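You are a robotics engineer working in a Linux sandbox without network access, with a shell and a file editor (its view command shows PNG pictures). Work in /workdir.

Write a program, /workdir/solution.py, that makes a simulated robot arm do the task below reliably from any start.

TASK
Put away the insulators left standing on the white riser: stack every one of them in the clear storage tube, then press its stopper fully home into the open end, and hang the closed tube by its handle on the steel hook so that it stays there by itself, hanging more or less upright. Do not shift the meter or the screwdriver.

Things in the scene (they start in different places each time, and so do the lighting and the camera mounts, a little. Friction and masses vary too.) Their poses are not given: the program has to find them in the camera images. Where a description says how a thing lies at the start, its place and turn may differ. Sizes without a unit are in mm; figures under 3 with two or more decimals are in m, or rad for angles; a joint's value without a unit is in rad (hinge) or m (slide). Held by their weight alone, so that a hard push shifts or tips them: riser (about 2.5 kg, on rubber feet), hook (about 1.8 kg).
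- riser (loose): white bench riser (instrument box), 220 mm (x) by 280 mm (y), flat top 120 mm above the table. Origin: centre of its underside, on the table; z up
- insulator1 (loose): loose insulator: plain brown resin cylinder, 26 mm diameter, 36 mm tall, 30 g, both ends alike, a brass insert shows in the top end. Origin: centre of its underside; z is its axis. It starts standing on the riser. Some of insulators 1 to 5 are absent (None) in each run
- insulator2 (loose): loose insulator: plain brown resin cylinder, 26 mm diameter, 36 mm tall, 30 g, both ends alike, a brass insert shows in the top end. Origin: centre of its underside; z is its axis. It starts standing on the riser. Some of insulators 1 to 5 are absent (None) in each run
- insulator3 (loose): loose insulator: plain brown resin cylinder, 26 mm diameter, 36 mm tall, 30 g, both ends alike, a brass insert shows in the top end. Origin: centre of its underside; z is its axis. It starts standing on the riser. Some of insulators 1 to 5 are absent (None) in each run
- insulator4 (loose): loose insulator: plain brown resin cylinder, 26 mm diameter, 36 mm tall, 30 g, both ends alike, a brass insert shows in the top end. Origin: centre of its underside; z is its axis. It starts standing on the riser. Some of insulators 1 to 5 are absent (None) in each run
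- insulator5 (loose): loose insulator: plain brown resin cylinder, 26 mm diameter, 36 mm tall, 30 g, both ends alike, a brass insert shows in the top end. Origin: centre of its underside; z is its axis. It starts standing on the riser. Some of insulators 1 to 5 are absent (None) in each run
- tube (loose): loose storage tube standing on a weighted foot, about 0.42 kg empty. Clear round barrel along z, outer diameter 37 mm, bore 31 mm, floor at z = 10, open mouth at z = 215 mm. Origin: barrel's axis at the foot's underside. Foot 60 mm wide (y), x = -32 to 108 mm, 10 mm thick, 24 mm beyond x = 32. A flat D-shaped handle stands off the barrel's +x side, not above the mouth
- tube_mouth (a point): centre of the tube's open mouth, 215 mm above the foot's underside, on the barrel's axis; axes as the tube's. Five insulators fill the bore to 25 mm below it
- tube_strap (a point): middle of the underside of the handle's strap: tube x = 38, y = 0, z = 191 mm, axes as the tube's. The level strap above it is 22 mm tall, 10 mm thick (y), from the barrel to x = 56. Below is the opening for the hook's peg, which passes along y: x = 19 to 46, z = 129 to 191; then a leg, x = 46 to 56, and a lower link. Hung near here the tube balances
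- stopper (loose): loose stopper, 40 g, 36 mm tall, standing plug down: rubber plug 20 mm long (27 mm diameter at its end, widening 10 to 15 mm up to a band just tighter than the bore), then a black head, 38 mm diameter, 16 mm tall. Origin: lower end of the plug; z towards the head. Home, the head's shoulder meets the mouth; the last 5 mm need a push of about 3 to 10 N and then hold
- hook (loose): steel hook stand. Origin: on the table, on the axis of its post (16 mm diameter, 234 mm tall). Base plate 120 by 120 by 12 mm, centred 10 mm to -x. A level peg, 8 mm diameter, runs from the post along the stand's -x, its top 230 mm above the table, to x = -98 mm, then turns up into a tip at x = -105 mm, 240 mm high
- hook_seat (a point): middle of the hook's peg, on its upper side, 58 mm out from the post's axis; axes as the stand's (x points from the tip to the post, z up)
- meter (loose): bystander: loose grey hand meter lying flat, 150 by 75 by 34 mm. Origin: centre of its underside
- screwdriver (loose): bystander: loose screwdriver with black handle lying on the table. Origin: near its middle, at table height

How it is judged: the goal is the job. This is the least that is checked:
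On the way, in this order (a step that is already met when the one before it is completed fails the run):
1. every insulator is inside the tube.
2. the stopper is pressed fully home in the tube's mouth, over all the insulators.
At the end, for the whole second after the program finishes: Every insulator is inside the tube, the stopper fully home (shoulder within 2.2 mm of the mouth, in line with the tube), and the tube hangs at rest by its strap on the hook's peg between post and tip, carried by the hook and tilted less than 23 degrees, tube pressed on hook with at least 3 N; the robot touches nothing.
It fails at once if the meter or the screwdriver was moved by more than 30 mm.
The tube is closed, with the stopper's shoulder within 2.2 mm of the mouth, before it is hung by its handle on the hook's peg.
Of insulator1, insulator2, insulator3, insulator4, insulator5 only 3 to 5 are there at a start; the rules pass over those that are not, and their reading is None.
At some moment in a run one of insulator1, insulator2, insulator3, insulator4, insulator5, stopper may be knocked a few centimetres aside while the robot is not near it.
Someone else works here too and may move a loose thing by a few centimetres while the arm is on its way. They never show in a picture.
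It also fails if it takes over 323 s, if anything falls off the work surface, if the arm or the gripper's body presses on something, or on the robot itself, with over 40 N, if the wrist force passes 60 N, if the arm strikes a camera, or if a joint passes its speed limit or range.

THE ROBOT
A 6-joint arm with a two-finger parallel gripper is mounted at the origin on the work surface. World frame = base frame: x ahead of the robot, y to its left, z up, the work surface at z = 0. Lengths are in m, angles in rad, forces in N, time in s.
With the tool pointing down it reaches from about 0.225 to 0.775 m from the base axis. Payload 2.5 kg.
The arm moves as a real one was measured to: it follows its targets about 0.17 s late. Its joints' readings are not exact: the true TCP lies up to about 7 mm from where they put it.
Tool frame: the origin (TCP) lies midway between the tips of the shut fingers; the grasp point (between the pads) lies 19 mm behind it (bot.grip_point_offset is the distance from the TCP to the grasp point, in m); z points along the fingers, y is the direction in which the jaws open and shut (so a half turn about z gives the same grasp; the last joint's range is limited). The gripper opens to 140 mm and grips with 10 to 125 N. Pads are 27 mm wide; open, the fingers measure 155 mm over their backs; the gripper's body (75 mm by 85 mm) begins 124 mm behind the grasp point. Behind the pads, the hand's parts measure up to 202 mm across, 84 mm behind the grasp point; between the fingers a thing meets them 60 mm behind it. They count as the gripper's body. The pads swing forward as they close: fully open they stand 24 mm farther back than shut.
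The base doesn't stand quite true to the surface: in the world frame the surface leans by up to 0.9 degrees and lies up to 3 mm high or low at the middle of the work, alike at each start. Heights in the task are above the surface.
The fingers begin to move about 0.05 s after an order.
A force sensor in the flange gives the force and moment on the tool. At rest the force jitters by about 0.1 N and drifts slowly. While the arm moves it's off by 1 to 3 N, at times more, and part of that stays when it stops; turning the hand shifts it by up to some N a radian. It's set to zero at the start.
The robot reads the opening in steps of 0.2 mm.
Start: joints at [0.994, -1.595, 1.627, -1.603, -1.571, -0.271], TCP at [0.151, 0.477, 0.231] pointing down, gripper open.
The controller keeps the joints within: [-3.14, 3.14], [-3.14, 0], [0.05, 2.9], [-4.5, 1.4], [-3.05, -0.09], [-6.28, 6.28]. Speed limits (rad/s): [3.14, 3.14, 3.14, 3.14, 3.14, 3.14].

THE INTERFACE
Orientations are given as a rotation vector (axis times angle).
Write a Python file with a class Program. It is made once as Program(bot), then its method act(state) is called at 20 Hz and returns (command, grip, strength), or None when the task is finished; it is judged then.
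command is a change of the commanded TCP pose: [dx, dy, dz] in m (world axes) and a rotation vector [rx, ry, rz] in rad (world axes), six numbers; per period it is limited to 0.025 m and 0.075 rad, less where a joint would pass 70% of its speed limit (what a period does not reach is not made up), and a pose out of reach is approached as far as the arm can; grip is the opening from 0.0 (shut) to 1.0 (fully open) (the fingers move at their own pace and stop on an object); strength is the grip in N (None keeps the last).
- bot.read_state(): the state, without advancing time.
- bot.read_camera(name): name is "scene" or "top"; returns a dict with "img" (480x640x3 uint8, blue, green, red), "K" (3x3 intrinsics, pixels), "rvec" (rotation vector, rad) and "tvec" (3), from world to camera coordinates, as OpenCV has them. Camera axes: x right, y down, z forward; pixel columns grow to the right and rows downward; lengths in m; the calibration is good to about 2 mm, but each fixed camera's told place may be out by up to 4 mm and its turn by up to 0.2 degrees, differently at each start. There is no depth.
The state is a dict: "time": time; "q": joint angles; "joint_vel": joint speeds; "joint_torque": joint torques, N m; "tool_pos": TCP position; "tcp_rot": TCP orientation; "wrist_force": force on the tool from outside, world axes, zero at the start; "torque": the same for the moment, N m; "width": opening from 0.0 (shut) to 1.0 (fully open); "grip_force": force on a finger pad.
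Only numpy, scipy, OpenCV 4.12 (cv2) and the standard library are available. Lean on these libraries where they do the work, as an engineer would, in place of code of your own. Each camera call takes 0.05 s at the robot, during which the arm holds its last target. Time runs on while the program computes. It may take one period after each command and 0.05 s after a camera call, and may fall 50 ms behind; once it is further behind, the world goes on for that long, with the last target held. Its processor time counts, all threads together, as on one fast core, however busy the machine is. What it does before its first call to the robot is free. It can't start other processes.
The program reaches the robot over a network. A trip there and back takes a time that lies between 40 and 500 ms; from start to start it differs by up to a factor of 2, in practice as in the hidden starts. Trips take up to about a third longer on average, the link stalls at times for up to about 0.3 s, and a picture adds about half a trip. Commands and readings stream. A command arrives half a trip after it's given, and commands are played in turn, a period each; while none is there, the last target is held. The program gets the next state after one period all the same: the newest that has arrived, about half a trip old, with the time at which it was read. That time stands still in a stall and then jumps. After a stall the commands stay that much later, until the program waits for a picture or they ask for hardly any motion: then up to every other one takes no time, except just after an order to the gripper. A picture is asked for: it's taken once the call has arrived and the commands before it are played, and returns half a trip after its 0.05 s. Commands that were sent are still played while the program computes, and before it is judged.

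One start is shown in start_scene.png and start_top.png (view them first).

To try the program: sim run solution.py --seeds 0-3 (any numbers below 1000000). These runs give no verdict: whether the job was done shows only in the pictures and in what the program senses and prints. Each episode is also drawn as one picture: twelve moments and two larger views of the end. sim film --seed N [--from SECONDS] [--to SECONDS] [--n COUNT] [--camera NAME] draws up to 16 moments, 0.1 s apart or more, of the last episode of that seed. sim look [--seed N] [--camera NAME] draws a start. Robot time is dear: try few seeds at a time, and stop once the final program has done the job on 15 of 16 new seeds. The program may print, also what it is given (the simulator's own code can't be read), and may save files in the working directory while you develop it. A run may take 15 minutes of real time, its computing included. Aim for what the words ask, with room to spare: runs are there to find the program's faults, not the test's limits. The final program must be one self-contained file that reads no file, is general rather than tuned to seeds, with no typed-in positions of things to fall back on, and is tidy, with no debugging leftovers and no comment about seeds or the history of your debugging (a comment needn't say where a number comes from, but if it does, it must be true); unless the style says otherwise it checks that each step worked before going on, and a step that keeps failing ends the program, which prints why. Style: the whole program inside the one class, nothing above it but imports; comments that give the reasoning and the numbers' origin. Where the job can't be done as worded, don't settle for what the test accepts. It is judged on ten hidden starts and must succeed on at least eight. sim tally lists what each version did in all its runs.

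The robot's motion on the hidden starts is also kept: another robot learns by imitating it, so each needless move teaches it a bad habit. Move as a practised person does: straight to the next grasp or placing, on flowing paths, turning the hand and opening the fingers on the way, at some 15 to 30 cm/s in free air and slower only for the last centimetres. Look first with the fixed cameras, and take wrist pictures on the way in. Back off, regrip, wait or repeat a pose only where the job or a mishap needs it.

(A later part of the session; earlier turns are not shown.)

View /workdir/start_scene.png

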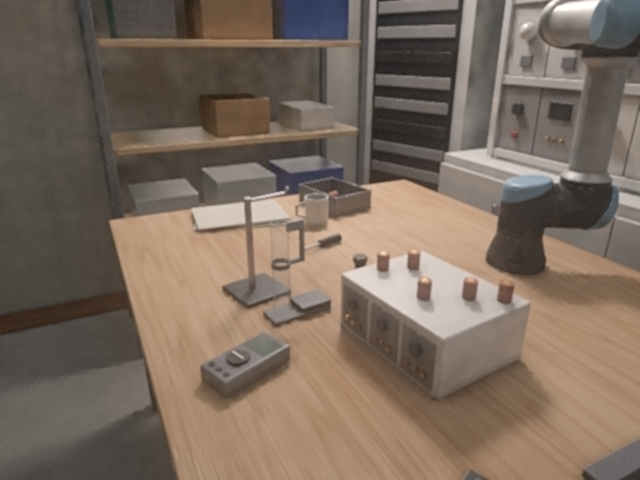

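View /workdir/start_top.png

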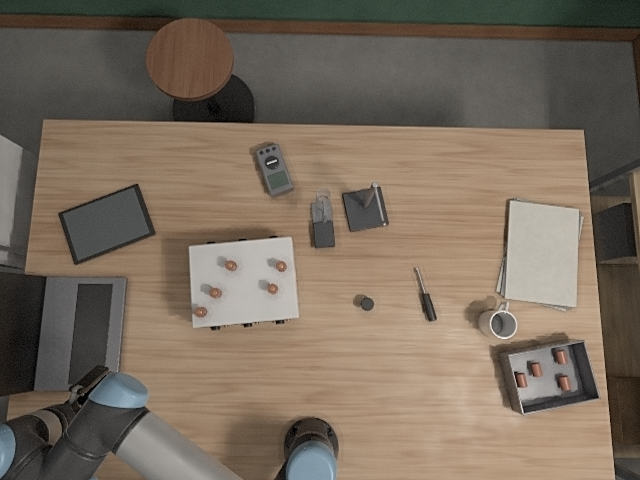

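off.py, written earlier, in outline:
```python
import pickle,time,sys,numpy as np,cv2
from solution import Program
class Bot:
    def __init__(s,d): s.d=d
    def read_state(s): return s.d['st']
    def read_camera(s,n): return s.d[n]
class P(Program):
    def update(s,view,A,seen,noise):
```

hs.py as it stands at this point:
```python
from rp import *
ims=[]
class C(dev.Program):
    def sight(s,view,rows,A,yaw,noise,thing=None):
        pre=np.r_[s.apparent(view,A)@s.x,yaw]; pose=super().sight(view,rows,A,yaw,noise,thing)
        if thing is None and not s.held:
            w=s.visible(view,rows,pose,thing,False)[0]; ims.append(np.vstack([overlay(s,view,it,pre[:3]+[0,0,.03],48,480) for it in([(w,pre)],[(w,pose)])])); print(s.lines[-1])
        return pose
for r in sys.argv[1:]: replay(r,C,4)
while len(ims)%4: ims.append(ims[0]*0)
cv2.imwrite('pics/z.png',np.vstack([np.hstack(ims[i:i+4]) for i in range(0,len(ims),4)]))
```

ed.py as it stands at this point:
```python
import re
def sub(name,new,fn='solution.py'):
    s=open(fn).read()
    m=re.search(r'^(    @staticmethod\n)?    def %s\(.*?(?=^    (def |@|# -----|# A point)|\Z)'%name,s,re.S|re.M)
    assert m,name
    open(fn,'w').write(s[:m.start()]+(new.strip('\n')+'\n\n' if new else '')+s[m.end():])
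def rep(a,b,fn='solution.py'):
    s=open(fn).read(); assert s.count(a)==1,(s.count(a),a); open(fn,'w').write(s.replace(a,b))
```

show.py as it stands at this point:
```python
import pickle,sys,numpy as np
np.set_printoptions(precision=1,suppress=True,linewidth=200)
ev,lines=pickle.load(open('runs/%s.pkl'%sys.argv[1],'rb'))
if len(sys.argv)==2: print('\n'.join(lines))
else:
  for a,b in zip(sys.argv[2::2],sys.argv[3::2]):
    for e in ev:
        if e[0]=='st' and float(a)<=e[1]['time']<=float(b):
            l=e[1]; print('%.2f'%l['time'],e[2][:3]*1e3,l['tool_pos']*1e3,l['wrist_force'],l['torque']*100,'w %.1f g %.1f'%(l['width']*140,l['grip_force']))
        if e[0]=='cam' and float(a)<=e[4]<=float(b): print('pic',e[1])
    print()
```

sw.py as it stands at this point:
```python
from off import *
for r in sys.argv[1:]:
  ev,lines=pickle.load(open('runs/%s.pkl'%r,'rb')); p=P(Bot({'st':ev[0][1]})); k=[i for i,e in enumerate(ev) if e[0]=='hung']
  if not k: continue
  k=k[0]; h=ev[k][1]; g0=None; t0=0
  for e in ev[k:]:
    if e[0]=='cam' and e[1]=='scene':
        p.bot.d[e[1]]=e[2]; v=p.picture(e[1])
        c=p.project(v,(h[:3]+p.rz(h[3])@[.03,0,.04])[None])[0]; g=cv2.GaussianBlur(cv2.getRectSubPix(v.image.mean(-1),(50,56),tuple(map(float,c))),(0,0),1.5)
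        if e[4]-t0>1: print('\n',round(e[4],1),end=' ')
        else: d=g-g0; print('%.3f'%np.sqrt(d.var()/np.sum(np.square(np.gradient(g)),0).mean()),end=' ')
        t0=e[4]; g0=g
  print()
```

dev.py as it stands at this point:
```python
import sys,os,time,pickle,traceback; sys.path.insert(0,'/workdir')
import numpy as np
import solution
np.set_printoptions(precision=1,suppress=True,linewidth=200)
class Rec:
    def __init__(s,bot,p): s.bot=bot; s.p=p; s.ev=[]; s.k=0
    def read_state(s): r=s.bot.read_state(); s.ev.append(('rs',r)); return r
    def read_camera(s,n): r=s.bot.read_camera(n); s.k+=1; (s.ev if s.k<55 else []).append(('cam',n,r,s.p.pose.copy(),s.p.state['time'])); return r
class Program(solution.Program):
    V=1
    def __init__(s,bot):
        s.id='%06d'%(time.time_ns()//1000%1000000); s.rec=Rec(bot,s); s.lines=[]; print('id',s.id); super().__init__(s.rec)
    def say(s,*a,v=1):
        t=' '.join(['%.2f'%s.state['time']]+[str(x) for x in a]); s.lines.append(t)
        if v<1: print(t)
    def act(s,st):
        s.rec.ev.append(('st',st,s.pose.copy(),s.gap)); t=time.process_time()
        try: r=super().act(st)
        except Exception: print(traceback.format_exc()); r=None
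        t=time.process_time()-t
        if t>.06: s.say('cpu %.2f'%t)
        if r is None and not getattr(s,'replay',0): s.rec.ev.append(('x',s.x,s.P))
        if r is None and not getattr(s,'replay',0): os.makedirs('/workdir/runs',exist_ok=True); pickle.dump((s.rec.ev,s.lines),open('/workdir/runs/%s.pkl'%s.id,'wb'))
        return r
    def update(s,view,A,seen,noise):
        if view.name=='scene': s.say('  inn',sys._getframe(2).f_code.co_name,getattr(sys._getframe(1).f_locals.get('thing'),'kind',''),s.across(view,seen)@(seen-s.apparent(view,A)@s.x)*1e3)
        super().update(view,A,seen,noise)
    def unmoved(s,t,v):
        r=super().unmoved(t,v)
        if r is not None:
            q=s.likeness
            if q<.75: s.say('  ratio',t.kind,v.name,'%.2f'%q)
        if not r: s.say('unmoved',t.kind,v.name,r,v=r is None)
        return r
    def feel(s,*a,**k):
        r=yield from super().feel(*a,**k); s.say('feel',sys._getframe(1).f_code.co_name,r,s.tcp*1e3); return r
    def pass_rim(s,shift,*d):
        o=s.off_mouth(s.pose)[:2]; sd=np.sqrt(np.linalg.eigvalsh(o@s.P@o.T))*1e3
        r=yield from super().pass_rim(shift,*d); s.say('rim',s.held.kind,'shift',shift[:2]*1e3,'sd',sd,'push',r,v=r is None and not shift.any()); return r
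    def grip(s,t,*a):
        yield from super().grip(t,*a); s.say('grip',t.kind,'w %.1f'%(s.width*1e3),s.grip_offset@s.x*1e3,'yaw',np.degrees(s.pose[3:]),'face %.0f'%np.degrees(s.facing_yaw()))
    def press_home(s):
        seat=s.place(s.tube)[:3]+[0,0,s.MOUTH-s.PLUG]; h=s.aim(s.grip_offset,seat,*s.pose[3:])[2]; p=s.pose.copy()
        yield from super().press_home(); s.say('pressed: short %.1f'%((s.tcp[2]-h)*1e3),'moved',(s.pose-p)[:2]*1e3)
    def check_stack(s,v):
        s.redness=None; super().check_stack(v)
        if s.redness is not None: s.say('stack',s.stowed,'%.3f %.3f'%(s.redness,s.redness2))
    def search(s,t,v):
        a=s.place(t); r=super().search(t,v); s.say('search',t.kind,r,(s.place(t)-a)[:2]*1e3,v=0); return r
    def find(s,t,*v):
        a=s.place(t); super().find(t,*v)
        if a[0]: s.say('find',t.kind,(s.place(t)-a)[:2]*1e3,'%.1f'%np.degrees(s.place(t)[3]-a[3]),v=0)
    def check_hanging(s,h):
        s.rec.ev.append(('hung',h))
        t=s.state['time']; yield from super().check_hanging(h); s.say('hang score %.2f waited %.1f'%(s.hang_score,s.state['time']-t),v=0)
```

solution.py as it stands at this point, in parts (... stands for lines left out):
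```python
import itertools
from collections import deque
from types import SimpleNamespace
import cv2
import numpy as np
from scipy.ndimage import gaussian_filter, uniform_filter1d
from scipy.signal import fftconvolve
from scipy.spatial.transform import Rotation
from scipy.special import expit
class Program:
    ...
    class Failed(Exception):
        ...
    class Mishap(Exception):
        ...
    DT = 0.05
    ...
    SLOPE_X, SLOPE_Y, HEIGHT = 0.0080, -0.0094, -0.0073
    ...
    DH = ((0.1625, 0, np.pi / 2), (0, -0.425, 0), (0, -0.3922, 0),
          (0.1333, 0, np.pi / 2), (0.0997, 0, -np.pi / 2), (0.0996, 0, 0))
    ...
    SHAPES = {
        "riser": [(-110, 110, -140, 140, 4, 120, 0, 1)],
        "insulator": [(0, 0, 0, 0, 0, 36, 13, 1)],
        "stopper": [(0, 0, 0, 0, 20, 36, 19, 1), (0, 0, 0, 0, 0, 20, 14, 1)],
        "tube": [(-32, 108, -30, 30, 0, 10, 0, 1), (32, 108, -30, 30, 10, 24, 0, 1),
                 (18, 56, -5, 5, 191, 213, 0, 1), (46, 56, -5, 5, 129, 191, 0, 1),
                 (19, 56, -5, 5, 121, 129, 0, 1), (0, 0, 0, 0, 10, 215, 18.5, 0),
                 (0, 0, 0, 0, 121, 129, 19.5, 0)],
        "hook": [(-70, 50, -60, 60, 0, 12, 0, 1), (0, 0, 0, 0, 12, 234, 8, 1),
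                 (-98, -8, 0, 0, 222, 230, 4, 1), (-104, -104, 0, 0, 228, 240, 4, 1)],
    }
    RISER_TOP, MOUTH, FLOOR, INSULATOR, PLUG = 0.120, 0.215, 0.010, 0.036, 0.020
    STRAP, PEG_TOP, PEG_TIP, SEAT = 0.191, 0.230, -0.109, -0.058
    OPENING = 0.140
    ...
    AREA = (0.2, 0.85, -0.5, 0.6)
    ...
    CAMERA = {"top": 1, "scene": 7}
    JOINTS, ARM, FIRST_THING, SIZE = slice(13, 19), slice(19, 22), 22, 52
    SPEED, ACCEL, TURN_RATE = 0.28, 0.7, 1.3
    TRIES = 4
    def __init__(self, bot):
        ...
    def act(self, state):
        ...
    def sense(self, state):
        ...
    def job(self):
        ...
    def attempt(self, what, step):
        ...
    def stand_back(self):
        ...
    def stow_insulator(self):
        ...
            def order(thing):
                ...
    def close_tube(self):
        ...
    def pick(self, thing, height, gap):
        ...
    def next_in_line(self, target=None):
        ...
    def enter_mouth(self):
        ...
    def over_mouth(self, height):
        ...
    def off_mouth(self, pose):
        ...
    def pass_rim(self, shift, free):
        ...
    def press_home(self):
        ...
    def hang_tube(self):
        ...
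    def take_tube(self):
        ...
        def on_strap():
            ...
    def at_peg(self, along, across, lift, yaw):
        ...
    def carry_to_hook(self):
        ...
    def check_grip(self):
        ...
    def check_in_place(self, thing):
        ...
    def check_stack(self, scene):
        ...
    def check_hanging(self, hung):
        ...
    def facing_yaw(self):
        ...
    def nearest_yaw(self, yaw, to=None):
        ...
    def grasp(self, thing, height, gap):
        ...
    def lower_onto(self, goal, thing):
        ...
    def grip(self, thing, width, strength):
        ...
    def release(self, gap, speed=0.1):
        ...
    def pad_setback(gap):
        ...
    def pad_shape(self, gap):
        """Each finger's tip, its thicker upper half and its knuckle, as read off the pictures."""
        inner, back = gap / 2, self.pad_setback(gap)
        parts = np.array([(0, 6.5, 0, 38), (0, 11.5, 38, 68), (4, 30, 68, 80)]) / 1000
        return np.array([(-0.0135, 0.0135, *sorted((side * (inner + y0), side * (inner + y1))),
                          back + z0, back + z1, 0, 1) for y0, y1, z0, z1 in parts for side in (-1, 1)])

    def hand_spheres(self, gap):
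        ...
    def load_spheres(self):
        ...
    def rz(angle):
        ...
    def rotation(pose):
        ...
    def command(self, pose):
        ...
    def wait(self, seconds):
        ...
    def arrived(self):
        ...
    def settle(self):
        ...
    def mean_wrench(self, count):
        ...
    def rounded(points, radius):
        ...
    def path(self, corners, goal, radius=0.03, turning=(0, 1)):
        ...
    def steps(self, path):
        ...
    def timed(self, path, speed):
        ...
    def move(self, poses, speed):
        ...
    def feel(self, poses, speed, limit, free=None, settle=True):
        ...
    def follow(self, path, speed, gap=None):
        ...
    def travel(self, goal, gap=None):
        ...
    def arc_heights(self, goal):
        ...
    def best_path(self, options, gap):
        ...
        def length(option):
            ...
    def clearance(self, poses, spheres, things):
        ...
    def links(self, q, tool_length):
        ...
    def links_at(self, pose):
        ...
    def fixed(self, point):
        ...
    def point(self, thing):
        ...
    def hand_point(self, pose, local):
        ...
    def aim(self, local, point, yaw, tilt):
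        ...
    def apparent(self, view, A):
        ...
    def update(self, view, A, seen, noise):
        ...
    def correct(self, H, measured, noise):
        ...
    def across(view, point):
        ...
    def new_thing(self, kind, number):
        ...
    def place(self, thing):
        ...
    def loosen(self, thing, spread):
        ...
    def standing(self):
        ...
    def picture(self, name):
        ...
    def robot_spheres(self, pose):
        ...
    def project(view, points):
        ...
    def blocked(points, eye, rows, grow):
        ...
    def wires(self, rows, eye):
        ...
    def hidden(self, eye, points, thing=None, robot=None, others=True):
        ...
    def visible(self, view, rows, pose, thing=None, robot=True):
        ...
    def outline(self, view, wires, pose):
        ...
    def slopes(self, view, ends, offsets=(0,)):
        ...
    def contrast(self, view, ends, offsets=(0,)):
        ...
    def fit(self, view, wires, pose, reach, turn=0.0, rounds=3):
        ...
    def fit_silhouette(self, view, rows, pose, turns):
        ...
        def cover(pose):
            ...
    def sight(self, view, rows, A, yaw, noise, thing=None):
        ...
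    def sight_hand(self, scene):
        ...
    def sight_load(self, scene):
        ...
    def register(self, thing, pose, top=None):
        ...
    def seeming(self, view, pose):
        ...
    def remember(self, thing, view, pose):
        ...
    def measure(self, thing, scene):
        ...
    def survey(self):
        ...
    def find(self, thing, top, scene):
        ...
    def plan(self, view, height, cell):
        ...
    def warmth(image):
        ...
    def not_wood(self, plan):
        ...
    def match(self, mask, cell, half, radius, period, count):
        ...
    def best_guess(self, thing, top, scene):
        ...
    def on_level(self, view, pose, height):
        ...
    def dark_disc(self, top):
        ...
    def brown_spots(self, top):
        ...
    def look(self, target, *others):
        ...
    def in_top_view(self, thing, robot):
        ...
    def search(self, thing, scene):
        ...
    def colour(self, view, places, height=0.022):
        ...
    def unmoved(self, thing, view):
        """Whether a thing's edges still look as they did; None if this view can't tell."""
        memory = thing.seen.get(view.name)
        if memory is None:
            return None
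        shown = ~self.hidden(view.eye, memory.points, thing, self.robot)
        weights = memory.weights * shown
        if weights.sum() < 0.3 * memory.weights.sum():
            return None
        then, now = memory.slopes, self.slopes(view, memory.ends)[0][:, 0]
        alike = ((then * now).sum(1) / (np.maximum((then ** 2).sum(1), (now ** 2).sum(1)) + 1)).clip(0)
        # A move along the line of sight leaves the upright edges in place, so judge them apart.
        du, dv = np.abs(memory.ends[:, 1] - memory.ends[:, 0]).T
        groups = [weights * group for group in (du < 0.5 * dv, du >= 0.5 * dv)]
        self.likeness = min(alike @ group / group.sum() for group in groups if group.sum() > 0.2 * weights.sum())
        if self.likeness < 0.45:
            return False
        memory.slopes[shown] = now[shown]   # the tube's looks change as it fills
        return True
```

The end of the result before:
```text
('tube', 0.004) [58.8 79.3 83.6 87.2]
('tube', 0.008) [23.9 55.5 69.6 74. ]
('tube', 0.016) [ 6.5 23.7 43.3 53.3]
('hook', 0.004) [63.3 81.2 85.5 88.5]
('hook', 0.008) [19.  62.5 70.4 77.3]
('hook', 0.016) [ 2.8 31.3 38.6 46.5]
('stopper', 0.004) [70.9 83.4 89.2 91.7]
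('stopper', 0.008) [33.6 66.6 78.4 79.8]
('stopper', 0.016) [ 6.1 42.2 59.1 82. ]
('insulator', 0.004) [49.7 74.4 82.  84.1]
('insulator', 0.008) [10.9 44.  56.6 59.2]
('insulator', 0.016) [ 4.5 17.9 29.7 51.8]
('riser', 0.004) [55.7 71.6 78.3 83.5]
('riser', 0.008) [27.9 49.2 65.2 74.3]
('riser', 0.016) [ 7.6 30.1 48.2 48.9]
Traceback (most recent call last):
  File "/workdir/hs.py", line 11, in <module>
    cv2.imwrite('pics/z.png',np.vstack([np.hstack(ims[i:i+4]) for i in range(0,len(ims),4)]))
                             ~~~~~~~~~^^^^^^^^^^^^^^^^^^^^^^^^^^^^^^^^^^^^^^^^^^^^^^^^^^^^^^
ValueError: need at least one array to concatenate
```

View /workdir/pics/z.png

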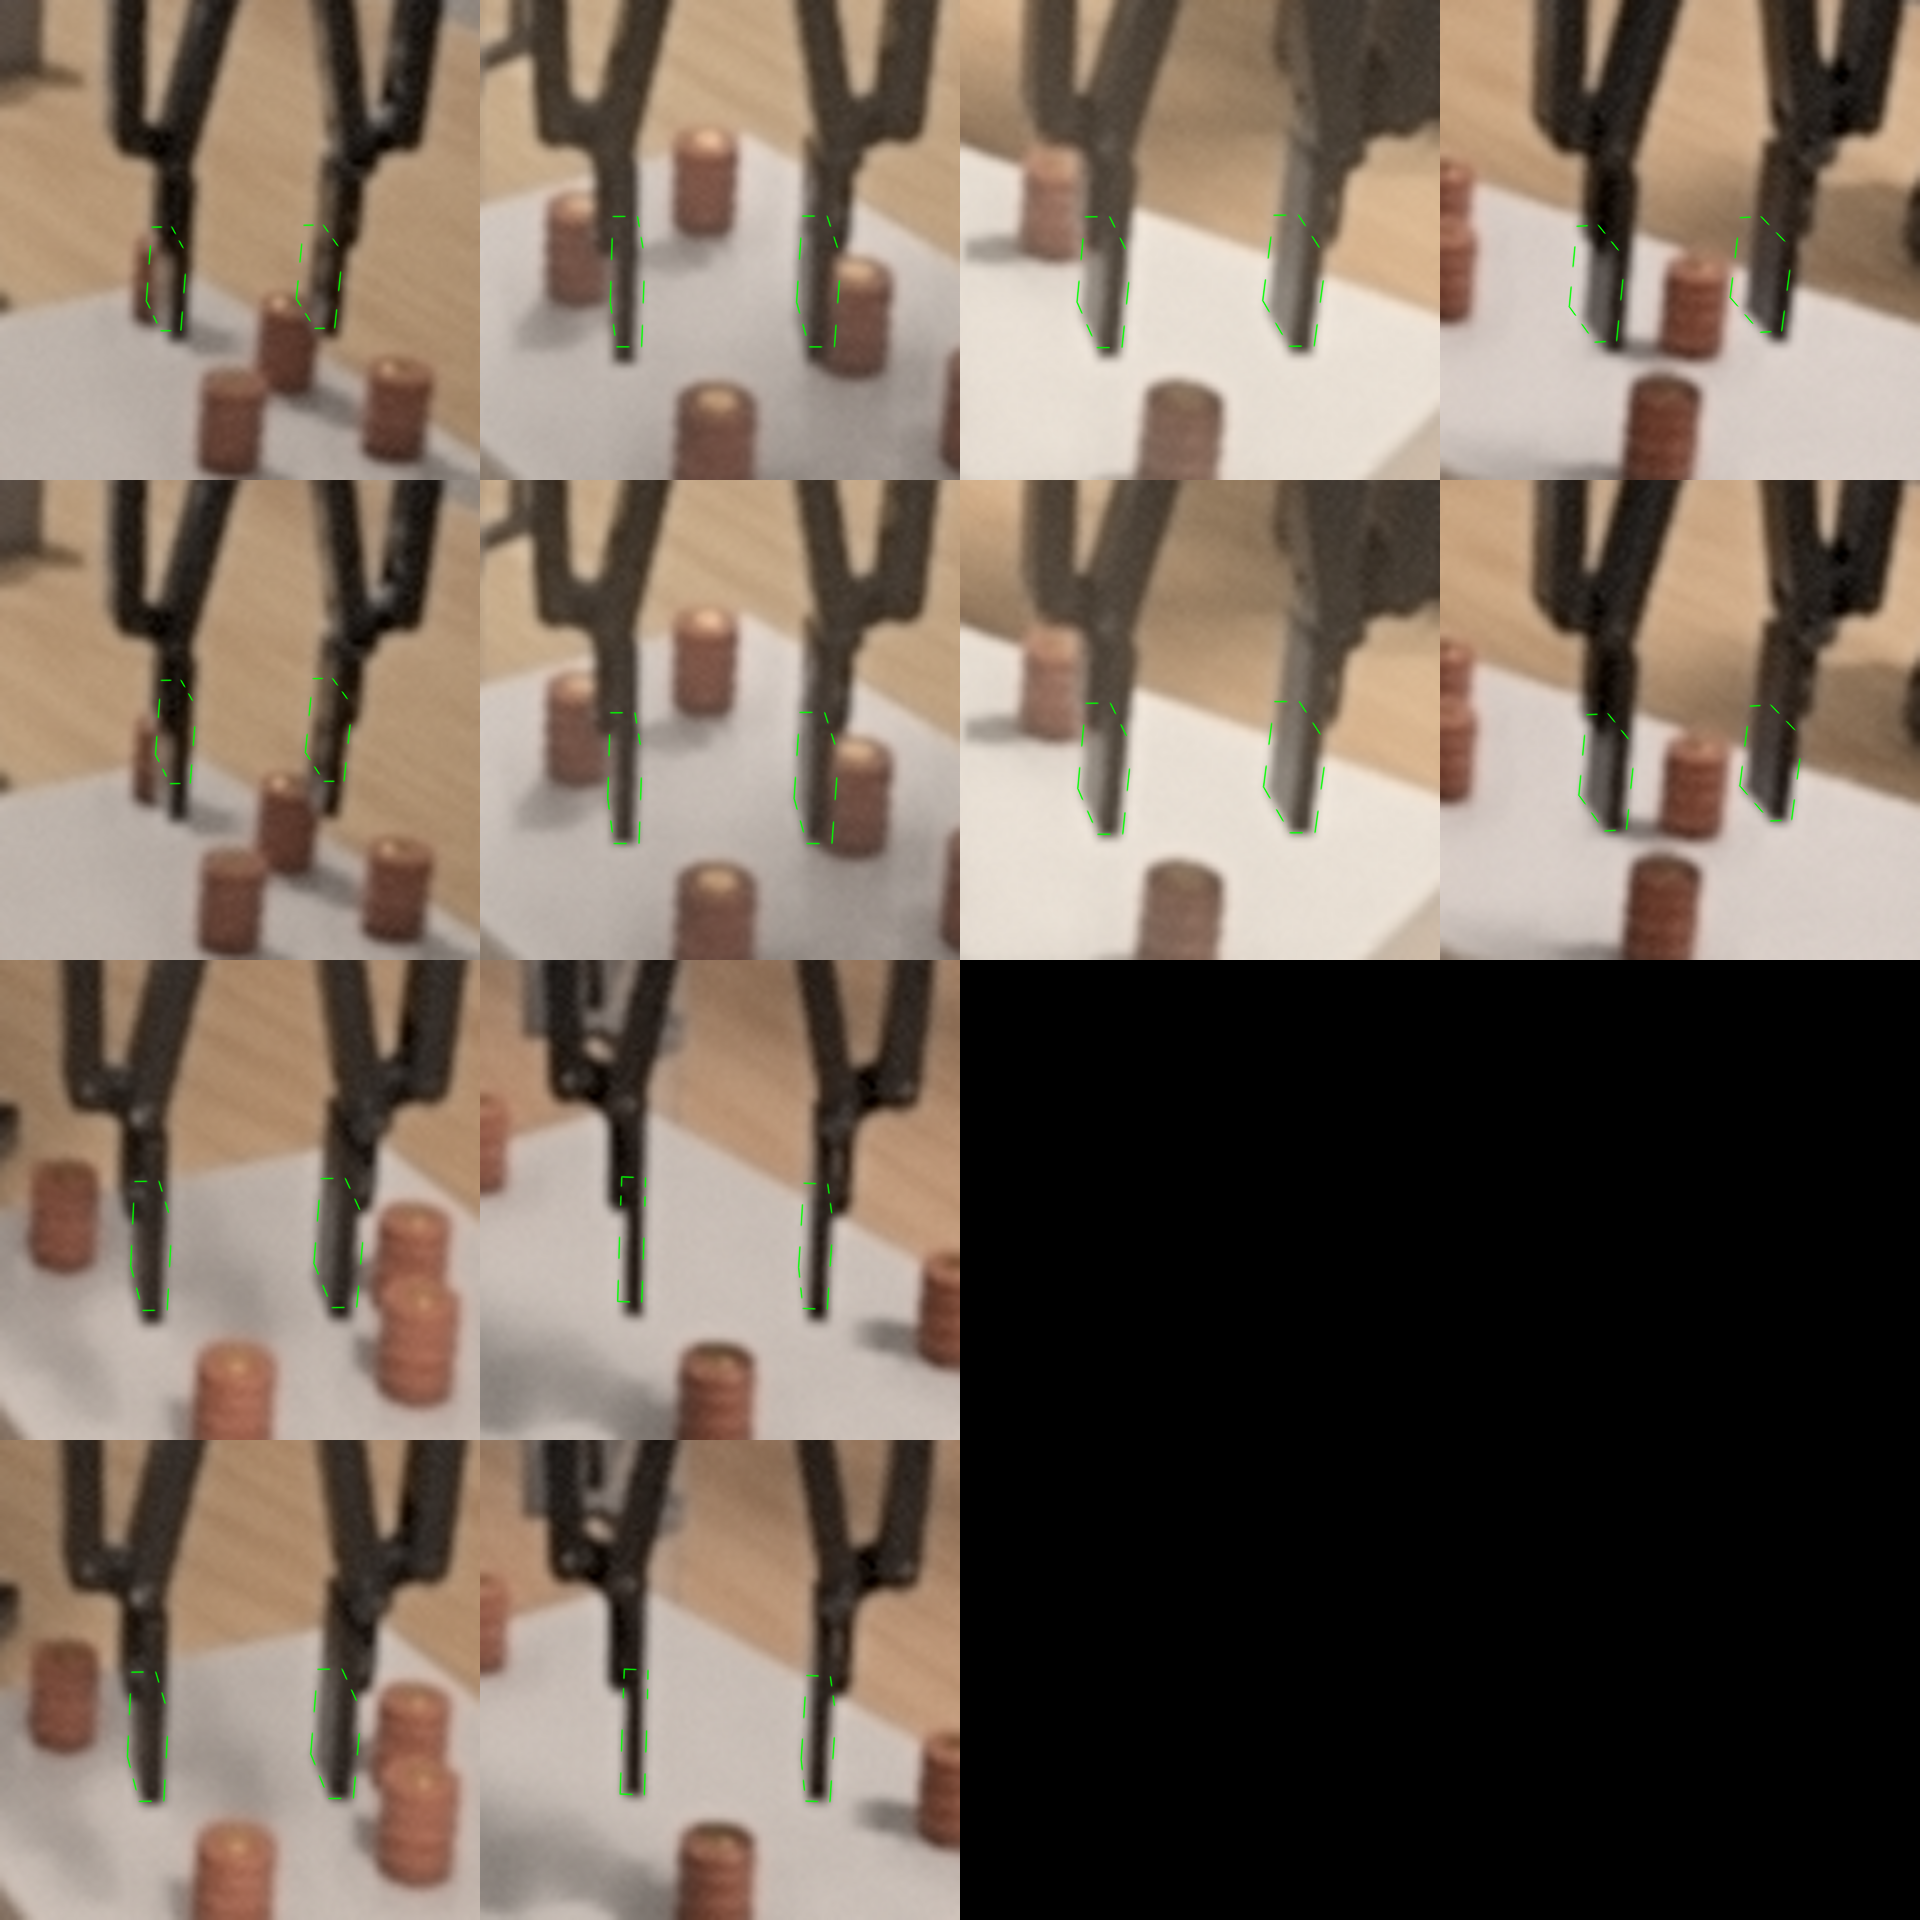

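```bash
cd /workdir; cat > hs.py <<'E'
from off import *
ims=[]
class C(P):
    def sight(s,view,rows,A,yaw,noise,thing=None):
        pose=super().sight(view,rows,A,yaw,noise,thing)
        if thing is None:
            w=s.visible(view,rows,pose,thing,False)[0]; ims.append(overlay(s,view,[(w,pose)],pose[:3]+[0,0,.04],48,480)); print(s.inn[-1])
        return pose
for r in sys.argv[1:]:
    ev,_=pickle.load(open('runs/%s.pkl'%r,'rb')); c=[e for e in ev if e[0]=='cam']
    p=C(Bot({'st':ev[0][1],'top':c[0][2],'scene':c[1][2]})); p.inn=[]; p.survey()
    e=[e for e in c[2:] if e[1]=='scene'][0]; p.bot.d['scene']=e[2]; p.pose=e[3]; p.width=.05; p.robot=p.robot_spheres(p.pose); p.sight_hand(p.picture('scene'))
    out=[]
    for e in c[2:]:
        if e[1]=='scene' and e[4]<68:
            p.bot.d['scene']=e[2]; p.pose=e[3]; p.width=.04; p.robot=p.robot_spheres(p.pose); v=p.picture('scene')
            out.append('%.0f:'%e[4]+'/'.join('%2.0f'%(p.likeness*100) if p.unmoved(t,v) is not None else '--' for t in(p.tube,p.hook,p.stopper,p.riser)))
    print(r,*out)
while len(ims)%3: ims.append(ims[0]*0)
cv2.imwrite('pics/z.png',np.vstack([np.hstack(ims[i:i+3]) for i in range(0,len(ims),3)]))
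E
python3 hs.py 806392 235581 307064 326894 527933 255201
```

View /workdir/pics/z.png

```text
[ 2.6 -1.3]
806392 3:96/97/97/94 7:94/95/97/88 24:85/96/97/87 26:93/96/97/87 43:65/96/96/87 45:92/96/96/87 62:43/95/96/85 65:40/96/97/86
[-1.3 -1.9]
235581 4:94/95/--/78 7:92/93/--/70 23: 3/95/--/80 25: 3/96/--/79 29: 3/95/--/71 33: 2/95/--/74 36: 3/95/--/70 39: 2/96/--/76 42: 5/95/--/78 46: 3/95/--/78 49: 3/96/--/87 52: 3/96/--/87 56:10/89/--/83 60: 5/88/--/83 65: 5/95/--/89 66: 4/96/--/85
[ 0.2 -2.7]
307064 3:83/91/93/75 8:68/84/88/88 13:66/81/82/92 17:66/81/84/91 21:66/80/79/89 25:62/80/80/89 29:62/81/83/79 33:60/80/83/78 37:68/84/71/94 41:67/84/ 6/94 46:65/86/ 3/96 48:70/84/ 1/87 49:71/83/ 4/87 52: 8/83/ 4/95 57: 7/66/ 2/96 58: 7/79/ 1/96 58: 7/86/ 1/96 58: 7/74/ 1/97 59: 7/86/ 1/97 59: 7/79/ 0/96 59: 7/86/ 1/97 60: 7/88/ 1/97 60: 7/89/ 2/97 60: 7/85/ 2/97 61: 7/86/ 0/97 61: 7/87/ 2/97 61: 7/90/ 1/97 61: 7/88/ 2/97 62: 7/86/ 1/97 62: 7/90/ 1/97
[ 3.3 -1.9]
326894 3:87/94/89/71 7:70/74/85/82 10:65/79/92/92 14:74/78/94/91 19:55/74/83/84 23:60/73/82/84 28:62/79/85/88 32:69/78/84/88 37:55/81/83/88 40:63/78/84/87 45:74/78/93/93 49:76/86/ 1/93 58:74/90/ 0/95 61:80/82/ 0/86 63:77/83/ 1/86 67:13/77/ 0/86
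[-1.1 -2.4]
527933 3:74/93/90/92 7:74/91/92/93 11:80/88/88/84 16:78/87/86/85 25:70/87/87/89 29:72/88/88/91 37:68/88/86/91 41:71/88/87/91 50:77/89/87/94 53:73/88/ 9/94 60:73/89/12/95 61:87/96/11/98 66:74/93/ 8/96 68:74/93/11/95
[ 0.7 -3.4]
255201 3:--/86/--/89 7:80/82/88/91 10:77/75/77/81 14:80/76/79/80 17:79/85/43/91 20:88/87/94/93 24:52/82/78/90 28:41/82/ 2/90 34:42/87/ 1/91 39: 2/72/ 1/91
```

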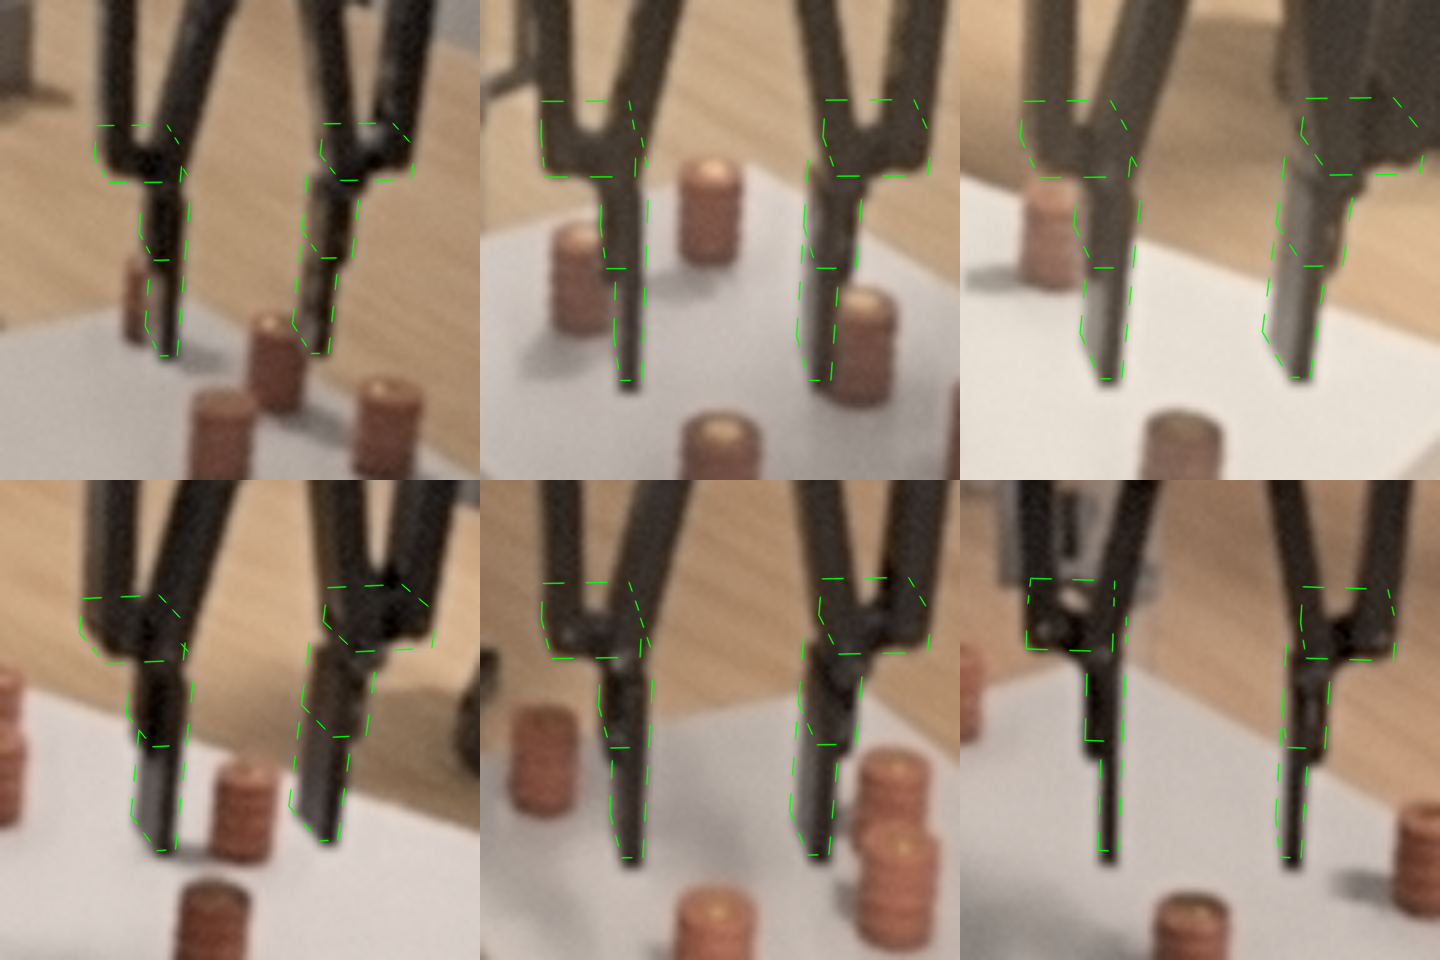

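```bash
cd /workdir; cat > e11.py <<'E'
from ed import *
rep("[(0, 6.5, 0, 38), (0, 11.5, 38, 68), (4, 30, 68, 80)]","[(0, 6.5, 0, 37), (0, 11.5, 37, 70.5), (4, 30, 70.5, 80)]")
rep("self.likeness < 0.45","self.likeness < 0.35")
rep("""        s.redness=None; super().check_stack(v)
        if s.redness is not None: s.say('stack',s.stowed,'%.3f %.3f'%(s.redness,s.redness2))""","""        for k in 0,1:
            s.stowed+=k; s.redness=None; super().check_stack(v); s.stowed-=k
            if s.redness is not None: s.say('stack','empty' if k else 'full',s.stowed+k,'%.3f'%(s.redness2))""","dev.py")
rep("if q<.75:","if q<.55:","dev.py")
E
python3 e11.py; cat > go.sh <<'E'
sim run ${2:-dev.py} --seeds $1 | grep -v "met the rim\|drawn" > out.txt; cat out.txt; cat out.txt >> all.txt
for r in $(grep -o "id [0-9]*" out.txt | cut -c4-); do echo == $r; python3 show.py $r | grep -E "sight_|measure tube|ratio|stack|pressed|grip|cpu 0.[2-9]" | sed 's/ inn sight_//; s/insulator/ins/' | tr -s ' ' | tr '\n' '|'; python3 sw.py $r; done
E
bash go.sh 30,32,34,35
```

```text
seed 30: ran (65.62 s, 0.23 s of it while the program computed)
  peaks (forces smoothed over 0.04 s; joint_speed as a share of its limit): {'wrist_N': 26.0, 'joint_speed': 0.34}
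  printed:
    id 944085
    63.92 hang score 0.81 waited 12.4
    Done: 4 insulators stowed, the tube closed and hung.
seed 32: ran (64.85 s, 0.38 s of it while the program computed)
  peaks (forces smoothed over 0.04 s; joint_speed as a share of its limit): {'wrist_N': 23.84, 'joint_speed': 0.41}; upsets: ['stopper knocked at 22.3 s']
  printed:
    id 693959
    Mishap in closing the tube: a finger landed on something
    27.88 find hook [ 593.5 -315. ] -0.0
    27.88 find tube [414.1 -60.9] 0.8
    27.88 find stopper [ 356.9 -131.8] 0.0
    36.20 rim stopper shift [0. 0.] sd [0.8 1. ] push [-1.1  2.5 13.6]
    38.12 rim stopper shift [1.5 3. ] sd [0.8 1. ] push [-0.4 -1.1  8.6]
    40.13 rim stopper shift [ 3.  -1.5] sd [0.8 1. ] push None
    63.29 hang score 0.80 waited 10.6
    Done: 3 insulators stowed, the tube closed and hung.
seed 34: ran (70.75 s, 0.3 s of it while the program computed)
  peaks (forces smoothed over 0.04 s; joint_speed as a share of its limit): {'wrist_N': 29.14, 'joint_speed': 0.25}
  printed:
    id 322348
    69.08 hang score 0.73 waited 10.2
    Done: 5 insulators stowed, the tube closed and hung.
seed 35: ran (72.53 s, 0.78 s of it while the program computed)
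  peaks (forces smoothed over 0.04 s; joint_speed as a share of its limit): {'wrist_N': 29.45, 'joint_speed': 0.34}; upsets: ['tube was moved 22 mm at 6.5 s']
  printed:
    id 747576
    7.53 unmoved tube scene False
    Mishap in stowing an insulator: the tube was moved
    10.06 find hook [ 612.2 -303.3] 0.0
    10.06 find tube [ 549.2 -106.4] -360.3
    10.06 find stopper [ 478.  -291.8] 0.0
    12.65 unmoved riser scene False
    70.88 hang score 0.80 waited 16.3
    Done: 3 insulators stowed, the tube closed and hung.
4 run
== 944085
0.00 inn measure tube [-0.1 1.6]|0.00 cpu 0.94|2.92 stack empty 1 0.014|2.92 hand [ 2.6 -0.2]|4.62 grip ins w 24.5 [-0. 0. 21.] yaw [67.4 0. ] face 67|6.38 load [ 1. -0.2]|10.11 stack full 1 0.082|10.11 stack empty 2 0.015|11.80 grip ins w 24.3 [ 0. 0. 21.] yaw [67.4 0. ] face 67|13.76 load [-0. 0.1]|17.39 stack full 2 0.073|17.39 stack empty 3 0.013|19.24 grip ins w 24.3 [ 0. 0. 21.] yaw [67.4 0. ] face 67|21.03 load [ 0. -0.2]|24.48 stack full 3 0.074|24.48 stack empty 4 0.008|26.18 grip ins w 24.3 [ 0. 0. 21.] yaw [67.4 0. ] face 67|27.82 load [-0. 0.3]|31.77 stack full 4 0.080|31.77 stack empty 5 0.011|33.47 grip stopper w 36.1 [-0. 0. 25.] yaw [67.4 0. ] face 67|35.97 load [-0.5 -0.5]|40.96 pressed: short -0.5 moved [-0.4 0.4]|44.20 grip tube w 7.9 [ 42.1 0. 197. ] yaw [30.3 0. ] face 67|46.75 ratio riser scene 0.36|
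 51.5 0.746 0.822 0.264 0.590 0.855 0.454 0.416 0.820 0.583 0.239 0.721 0.686 0.219 0.490 0.671 0.371 0.285 0.555 0.401 0.166 0.469 0.417 0.069 0.371 0.429 0.216 0.240 0.385 0.296 0.109 0.326 0.308 0.104 0.250 0.217 
== 693959
0.00 inn measure tube [-2. -0.2]|0.00 cpu 0.52|3.13 hand [ 4.6 -0. ]|4.74 grip ins w 24.3 [ 0. 0. 21.] yaw [56. 0.] face 56|6.54 load [-0. -0.5]|11.34 grip ins w 24.3 [-0. 0. 21.] yaw [56. 0.] face 56|12.94 load [ 0.4 -0.5]|16.77 stack empty 3 0.017|18.38 grip ins w 24.3 [ 0. 0. 21.] yaw [56. 0.] face 56|19.98 load [ 0.1 -0.8]|23.52 stack full 3 0.077|23.52 stack empty 4 0.011|27.88 inn measure tube [-2.8 -0.2]|27.88 cpu 0.84|29.82 stack full 3 0.077|29.82 stack empty 4 0.009|32.73 grip stopper w 36.1 [-0. 0. 25.] yaw [56. 0.] face 56|34.68 load [-0.1 -2.1]|41.88 pressed: short 1.3 moved [-0.7 1.6]|45.50 grip tube w 7.9 [-41.7 0. 197.1] yaw [-17.7 0. ] face 56|
 52.7 0.778 0.609 0.363 0.804 0.346 0.566 0.691 0.118 0.619 0.430 0.364 0.622 0.218 0.493 0.514 0.080 0.545 0.403 0.239 0.466 0.191 0.333 0.357 0.111 0.394 0.268 0.224 0.329 0.116 0.272 0.251 0.111 0.260 
== 322348
0.00 inn measure tube [0.4 0.6]|3.13 hand [-0.8 -0.9]|4.83 grip ins w 24.5 [-0. 0. 21.] yaw [60.4 0. ] face 60|7.18 load [0. 0.1]|11.33 stack empty 2 0.032|13.03 grip ins w 24.5 [-0. 0. 21.] yaw [60.4 0. ] face 60|15.48 load [-0. 0.6]|19.89 stack full 2 0.075|19.89 stack empty 3 0.015|21.59 grip ins w 24.5 [-0. 0. 21.] yaw [60.4 0. ] face 60|23.44 load [0.1 0.4]|27.19 stack full 3 0.066|27.19 stack empty 4 0.017|28.89 grip ins w 24.5 [-0. 0. 21.] yaw [60.4 0. ] face 60|30.74 load [0.4 0.5]|34.10 stack full 4 0.068|34.10 stack empty 5 0.029|35.80 grip ins w 24.5 [ 0. 0. 21.] yaw [60.4 0. ] face 60|37.40 load [0.2 0.4]|41.35 stack full 5 0.076|41.35 stack empty 6 0.040|43.05 grip stopper w 36.1 [ 0. 0. 25.] yaw [60.4 0. ] face 60|45.25 load [ 0.2 -1.2]|49.60 pressed: short -0.5 moved [-0.5 0.6]|50.70 ratio tube scene 0.55|52.45 grip tube w 8.0 [ 42.1 0. 197. ] yaw [56.5 0. ] face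 60|
 58.9 0.877 1.053 0.487 0.483 0.946 0.714 0.153 0.741 0.822 0.343 0.479 0.810 0.581 0.109 0.605 0.626 0.228 0.354 0.538 0.341 0.113 0.368 0.340 0.114 0.239 0.298 0.167 0.091 0.184 0.175 0.067 0.092 
== 747576
0.00 inn measure tube [-0.3 1.5]|3.01 stack empty 1 0.012|3.01 hand [-2.2 -1.3]|4.78 grip ins w 24.5 [-0. 0. 21.] yaw [63.5 0. ] face 64|7.53 ratio tube scene 0.14|10.06 inn measure tube [-0.7 1.4]|12.65 ratio riser scene 0.35|12.65 load [ 1.2 -1.1]|14.55 ratio riser scene 0.35|17.52 ratio riser scene 0.49|17.52 stack full 1 0.089|17.52 stack empty 2 0.018|19.30 grip ins w 24.5 [ 0. 0. 21.] yaw [64.3 0. ] face 64|22.10 load [ 0.4 -0.6]|26.15 stack full 2 0.090|26.15 stack empty 3 0.020|28.21 grip ins w 24.3 [ 0. 0. 21.] yaw [64.3 0. ] face 64|30.41 load [0.1 0.1]|34.06 stack full 3 0.076|34.06 stack empty 4 0.011|37.13 grip stopper w 36.6 [ 6.2 0. 24.2] yaw [64.3 14.3] face 64|39.38 load [ 0.1 -0.9]|43.26 pressed: short -0.6 moved [-0.5 0.9]|45.21 ratio tube scene 0.52|46.98 grip tube w 7.9 [-41.9 0. 197. ] yaw [-1.7 0. ] face 64|
 54.6 0.632 1.202 1.164 0.579 0.385 1.024 1.156 0.708 0.175 0.840 1.056 0.839 0.183 0.597 0.946 0.832 0.350 0.391 0.812 0.817 0.414 0.258 0.688 0.744 0.501 0.058 0.491 0.644 0.500 0.167 0.318 0.544 0.477
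```

```bash
cd /workdir; cat > tf.py <<'E'
from off import *
from scipy.spatial.transform import Rotation as Ro
ims=[]
class C(P):
    def remember(s,t,view,pose):
        super().remember(t,view,pose)
        if t is s.tube:
            for it in [],[(s.visible(view,s.shapes['tube'],pose,t)[0],pose)]: s.row.append(overlay(s,view,it,pose[:3]+s.rz(pose[3])@[.02,0,.1],34 if view.name=='top' else 56,400))
for r in sys.argv[1:]:
    ev,lines=pickle.load(open('runs/%s.pkl'%r,'rb')); c=[e for e in ev if e[0]=='cam']
    p=C(Bot({'st':ev[0][1],'top':c[0][2],'scene':c[1][2]})); p.inn=[]; p.row=[]; p.survey()
    h=[e for e in ev if e[0]=='hung'][0][1]; p.x=ev[-1][1]; p.bot.d['scene']=c[-1][2]; v=p.picture('scene'); h=p.seeming(v,h); p.robot=None
    rows=p.shapes['tube']; w=p.wires(rows,(v.eye-h[:3])@p.rz(h[3])); piv=np.array([.0325,0,.191]); best=(0,)
    for th in np.radians(np.arange(-6,6.1,.5)):
        ww=(w-piv)@Ro.from_euler('y',th).as_matrix().T+piv; q,sc=p.fit(v,ww,h,.004,rounds=2)
        if sc>best[0]: best=(sc,th,q,ww)
    p.row.append(overlay(p,v,[],h[:3]+[0,0,.11],62,400)); ims.append(np.hstack(p.row))
    S=[e for e in ev if e[0]=='st']; T=np.array([e[1]['time'] for e in S]); W=np.array([np.r_[e[1]['wrist_force'],e[1]['torque']] for e in S])
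    tc=float([l for l in lines if 'hang_tube True' in l][-1].split()[0]); a=W[(T>tc-.65)&(T<tc-.2)].mean(0); b=W[(T>tc+.6)&(T<tc+1.1)].mean(0); d=a-b
    off=np.array([-d[4],d[3],0])/d[2]; gx=abs(float([l for l in lines if 'grip tube' in l][-1].split('[')[1].split()[0]))
    print(r,[l for l in lines if 'grip insul' in l].__len__(),'weight %.1f CoM x %.1f'%(-d[2],gx+1e3*off@p.rz(h[3])[:,0]),'tilt %.1f -> CoM-peg %.1f'%(np.degrees(best[1]),130*best[1]),'tube x dir',p.rz(h[3])[:2,0],'robot',p.x[13:22]*1e3)
cv2.imwrite('pics/z.png',np.vstack(ims))
E
python3 tf.py 944085 693959 322348 747576 307064
```

View /workdir/pics/z.png

```text
944085 4 weight 6.5 CoM x 31.9 tilt 3.5 -> CoM-peg 7.9 tube x dir [ 0.2 -1. ] robot [ 0.1 -0.3  0.5  0.7 -0.1  0.  -0.4  0.1 -3.4]
693959 3 weight 5.0 CoM x 28.9 tilt 3.0 -> CoM-peg 6.8 tube x dir [ 0.1 -1. ] robot [ 0.8  0.3  0.6  0.8  0.3 -0.  -0.5  0.3 -3.5]
322348 5 weight 6.7 CoM x 30.7 tilt 2.0 -> CoM-peg 4.5 tube x dir [ 0.1 -1. ] robot [-0.4 -0.6 -0.   0.2 -0.2  0.   0.  -0.2 -3.3]
747576 3 weight 5.2 CoM x 30.7 tilt 3.0 -> CoM-peg 6.8 tube x dir [ 0.2 -1. ] robot [-1.5 -0.1  0.1  0.3 -0.9  0.  -0.1 -0.3 -3.5]
Traceback (most recent call last):
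  File "/workdir/tf.py", line 12, in <module>
    h=[e for e in ev if e[0]=='hung'][0][1]; p.x=ev[-1][1]; p.bot.d['scene']=c[-1][2]; v=p.picture('scene'); h=p.seeming(v,h); p.robot=None
                                                                                                               ~~~~~~~~~^^^^^
  File "/workdir/solution.py", line 1036, in seeming
    return np.r_[self.apparent(view, self.fixed(pose[:3])) @ self.x, pose[3]]
                 ~~~~~~~~~~~~~^^^^^^^^^^^^^^^^^^^^^^^^^^^^
  File "/workdir/solution.py", line 761, in apparent
    A[:, i + 3:i + 6] += np.cross(np.eye(3), A @ self.x - view.eye).T
                                             ~~^~~~~~~~
numpy._core._exceptions._UFuncNoLoopError: ufunc 'matmul' did not contain a loop with signature matching types (dtype('float64'), dtype('<U5')) -> None
```

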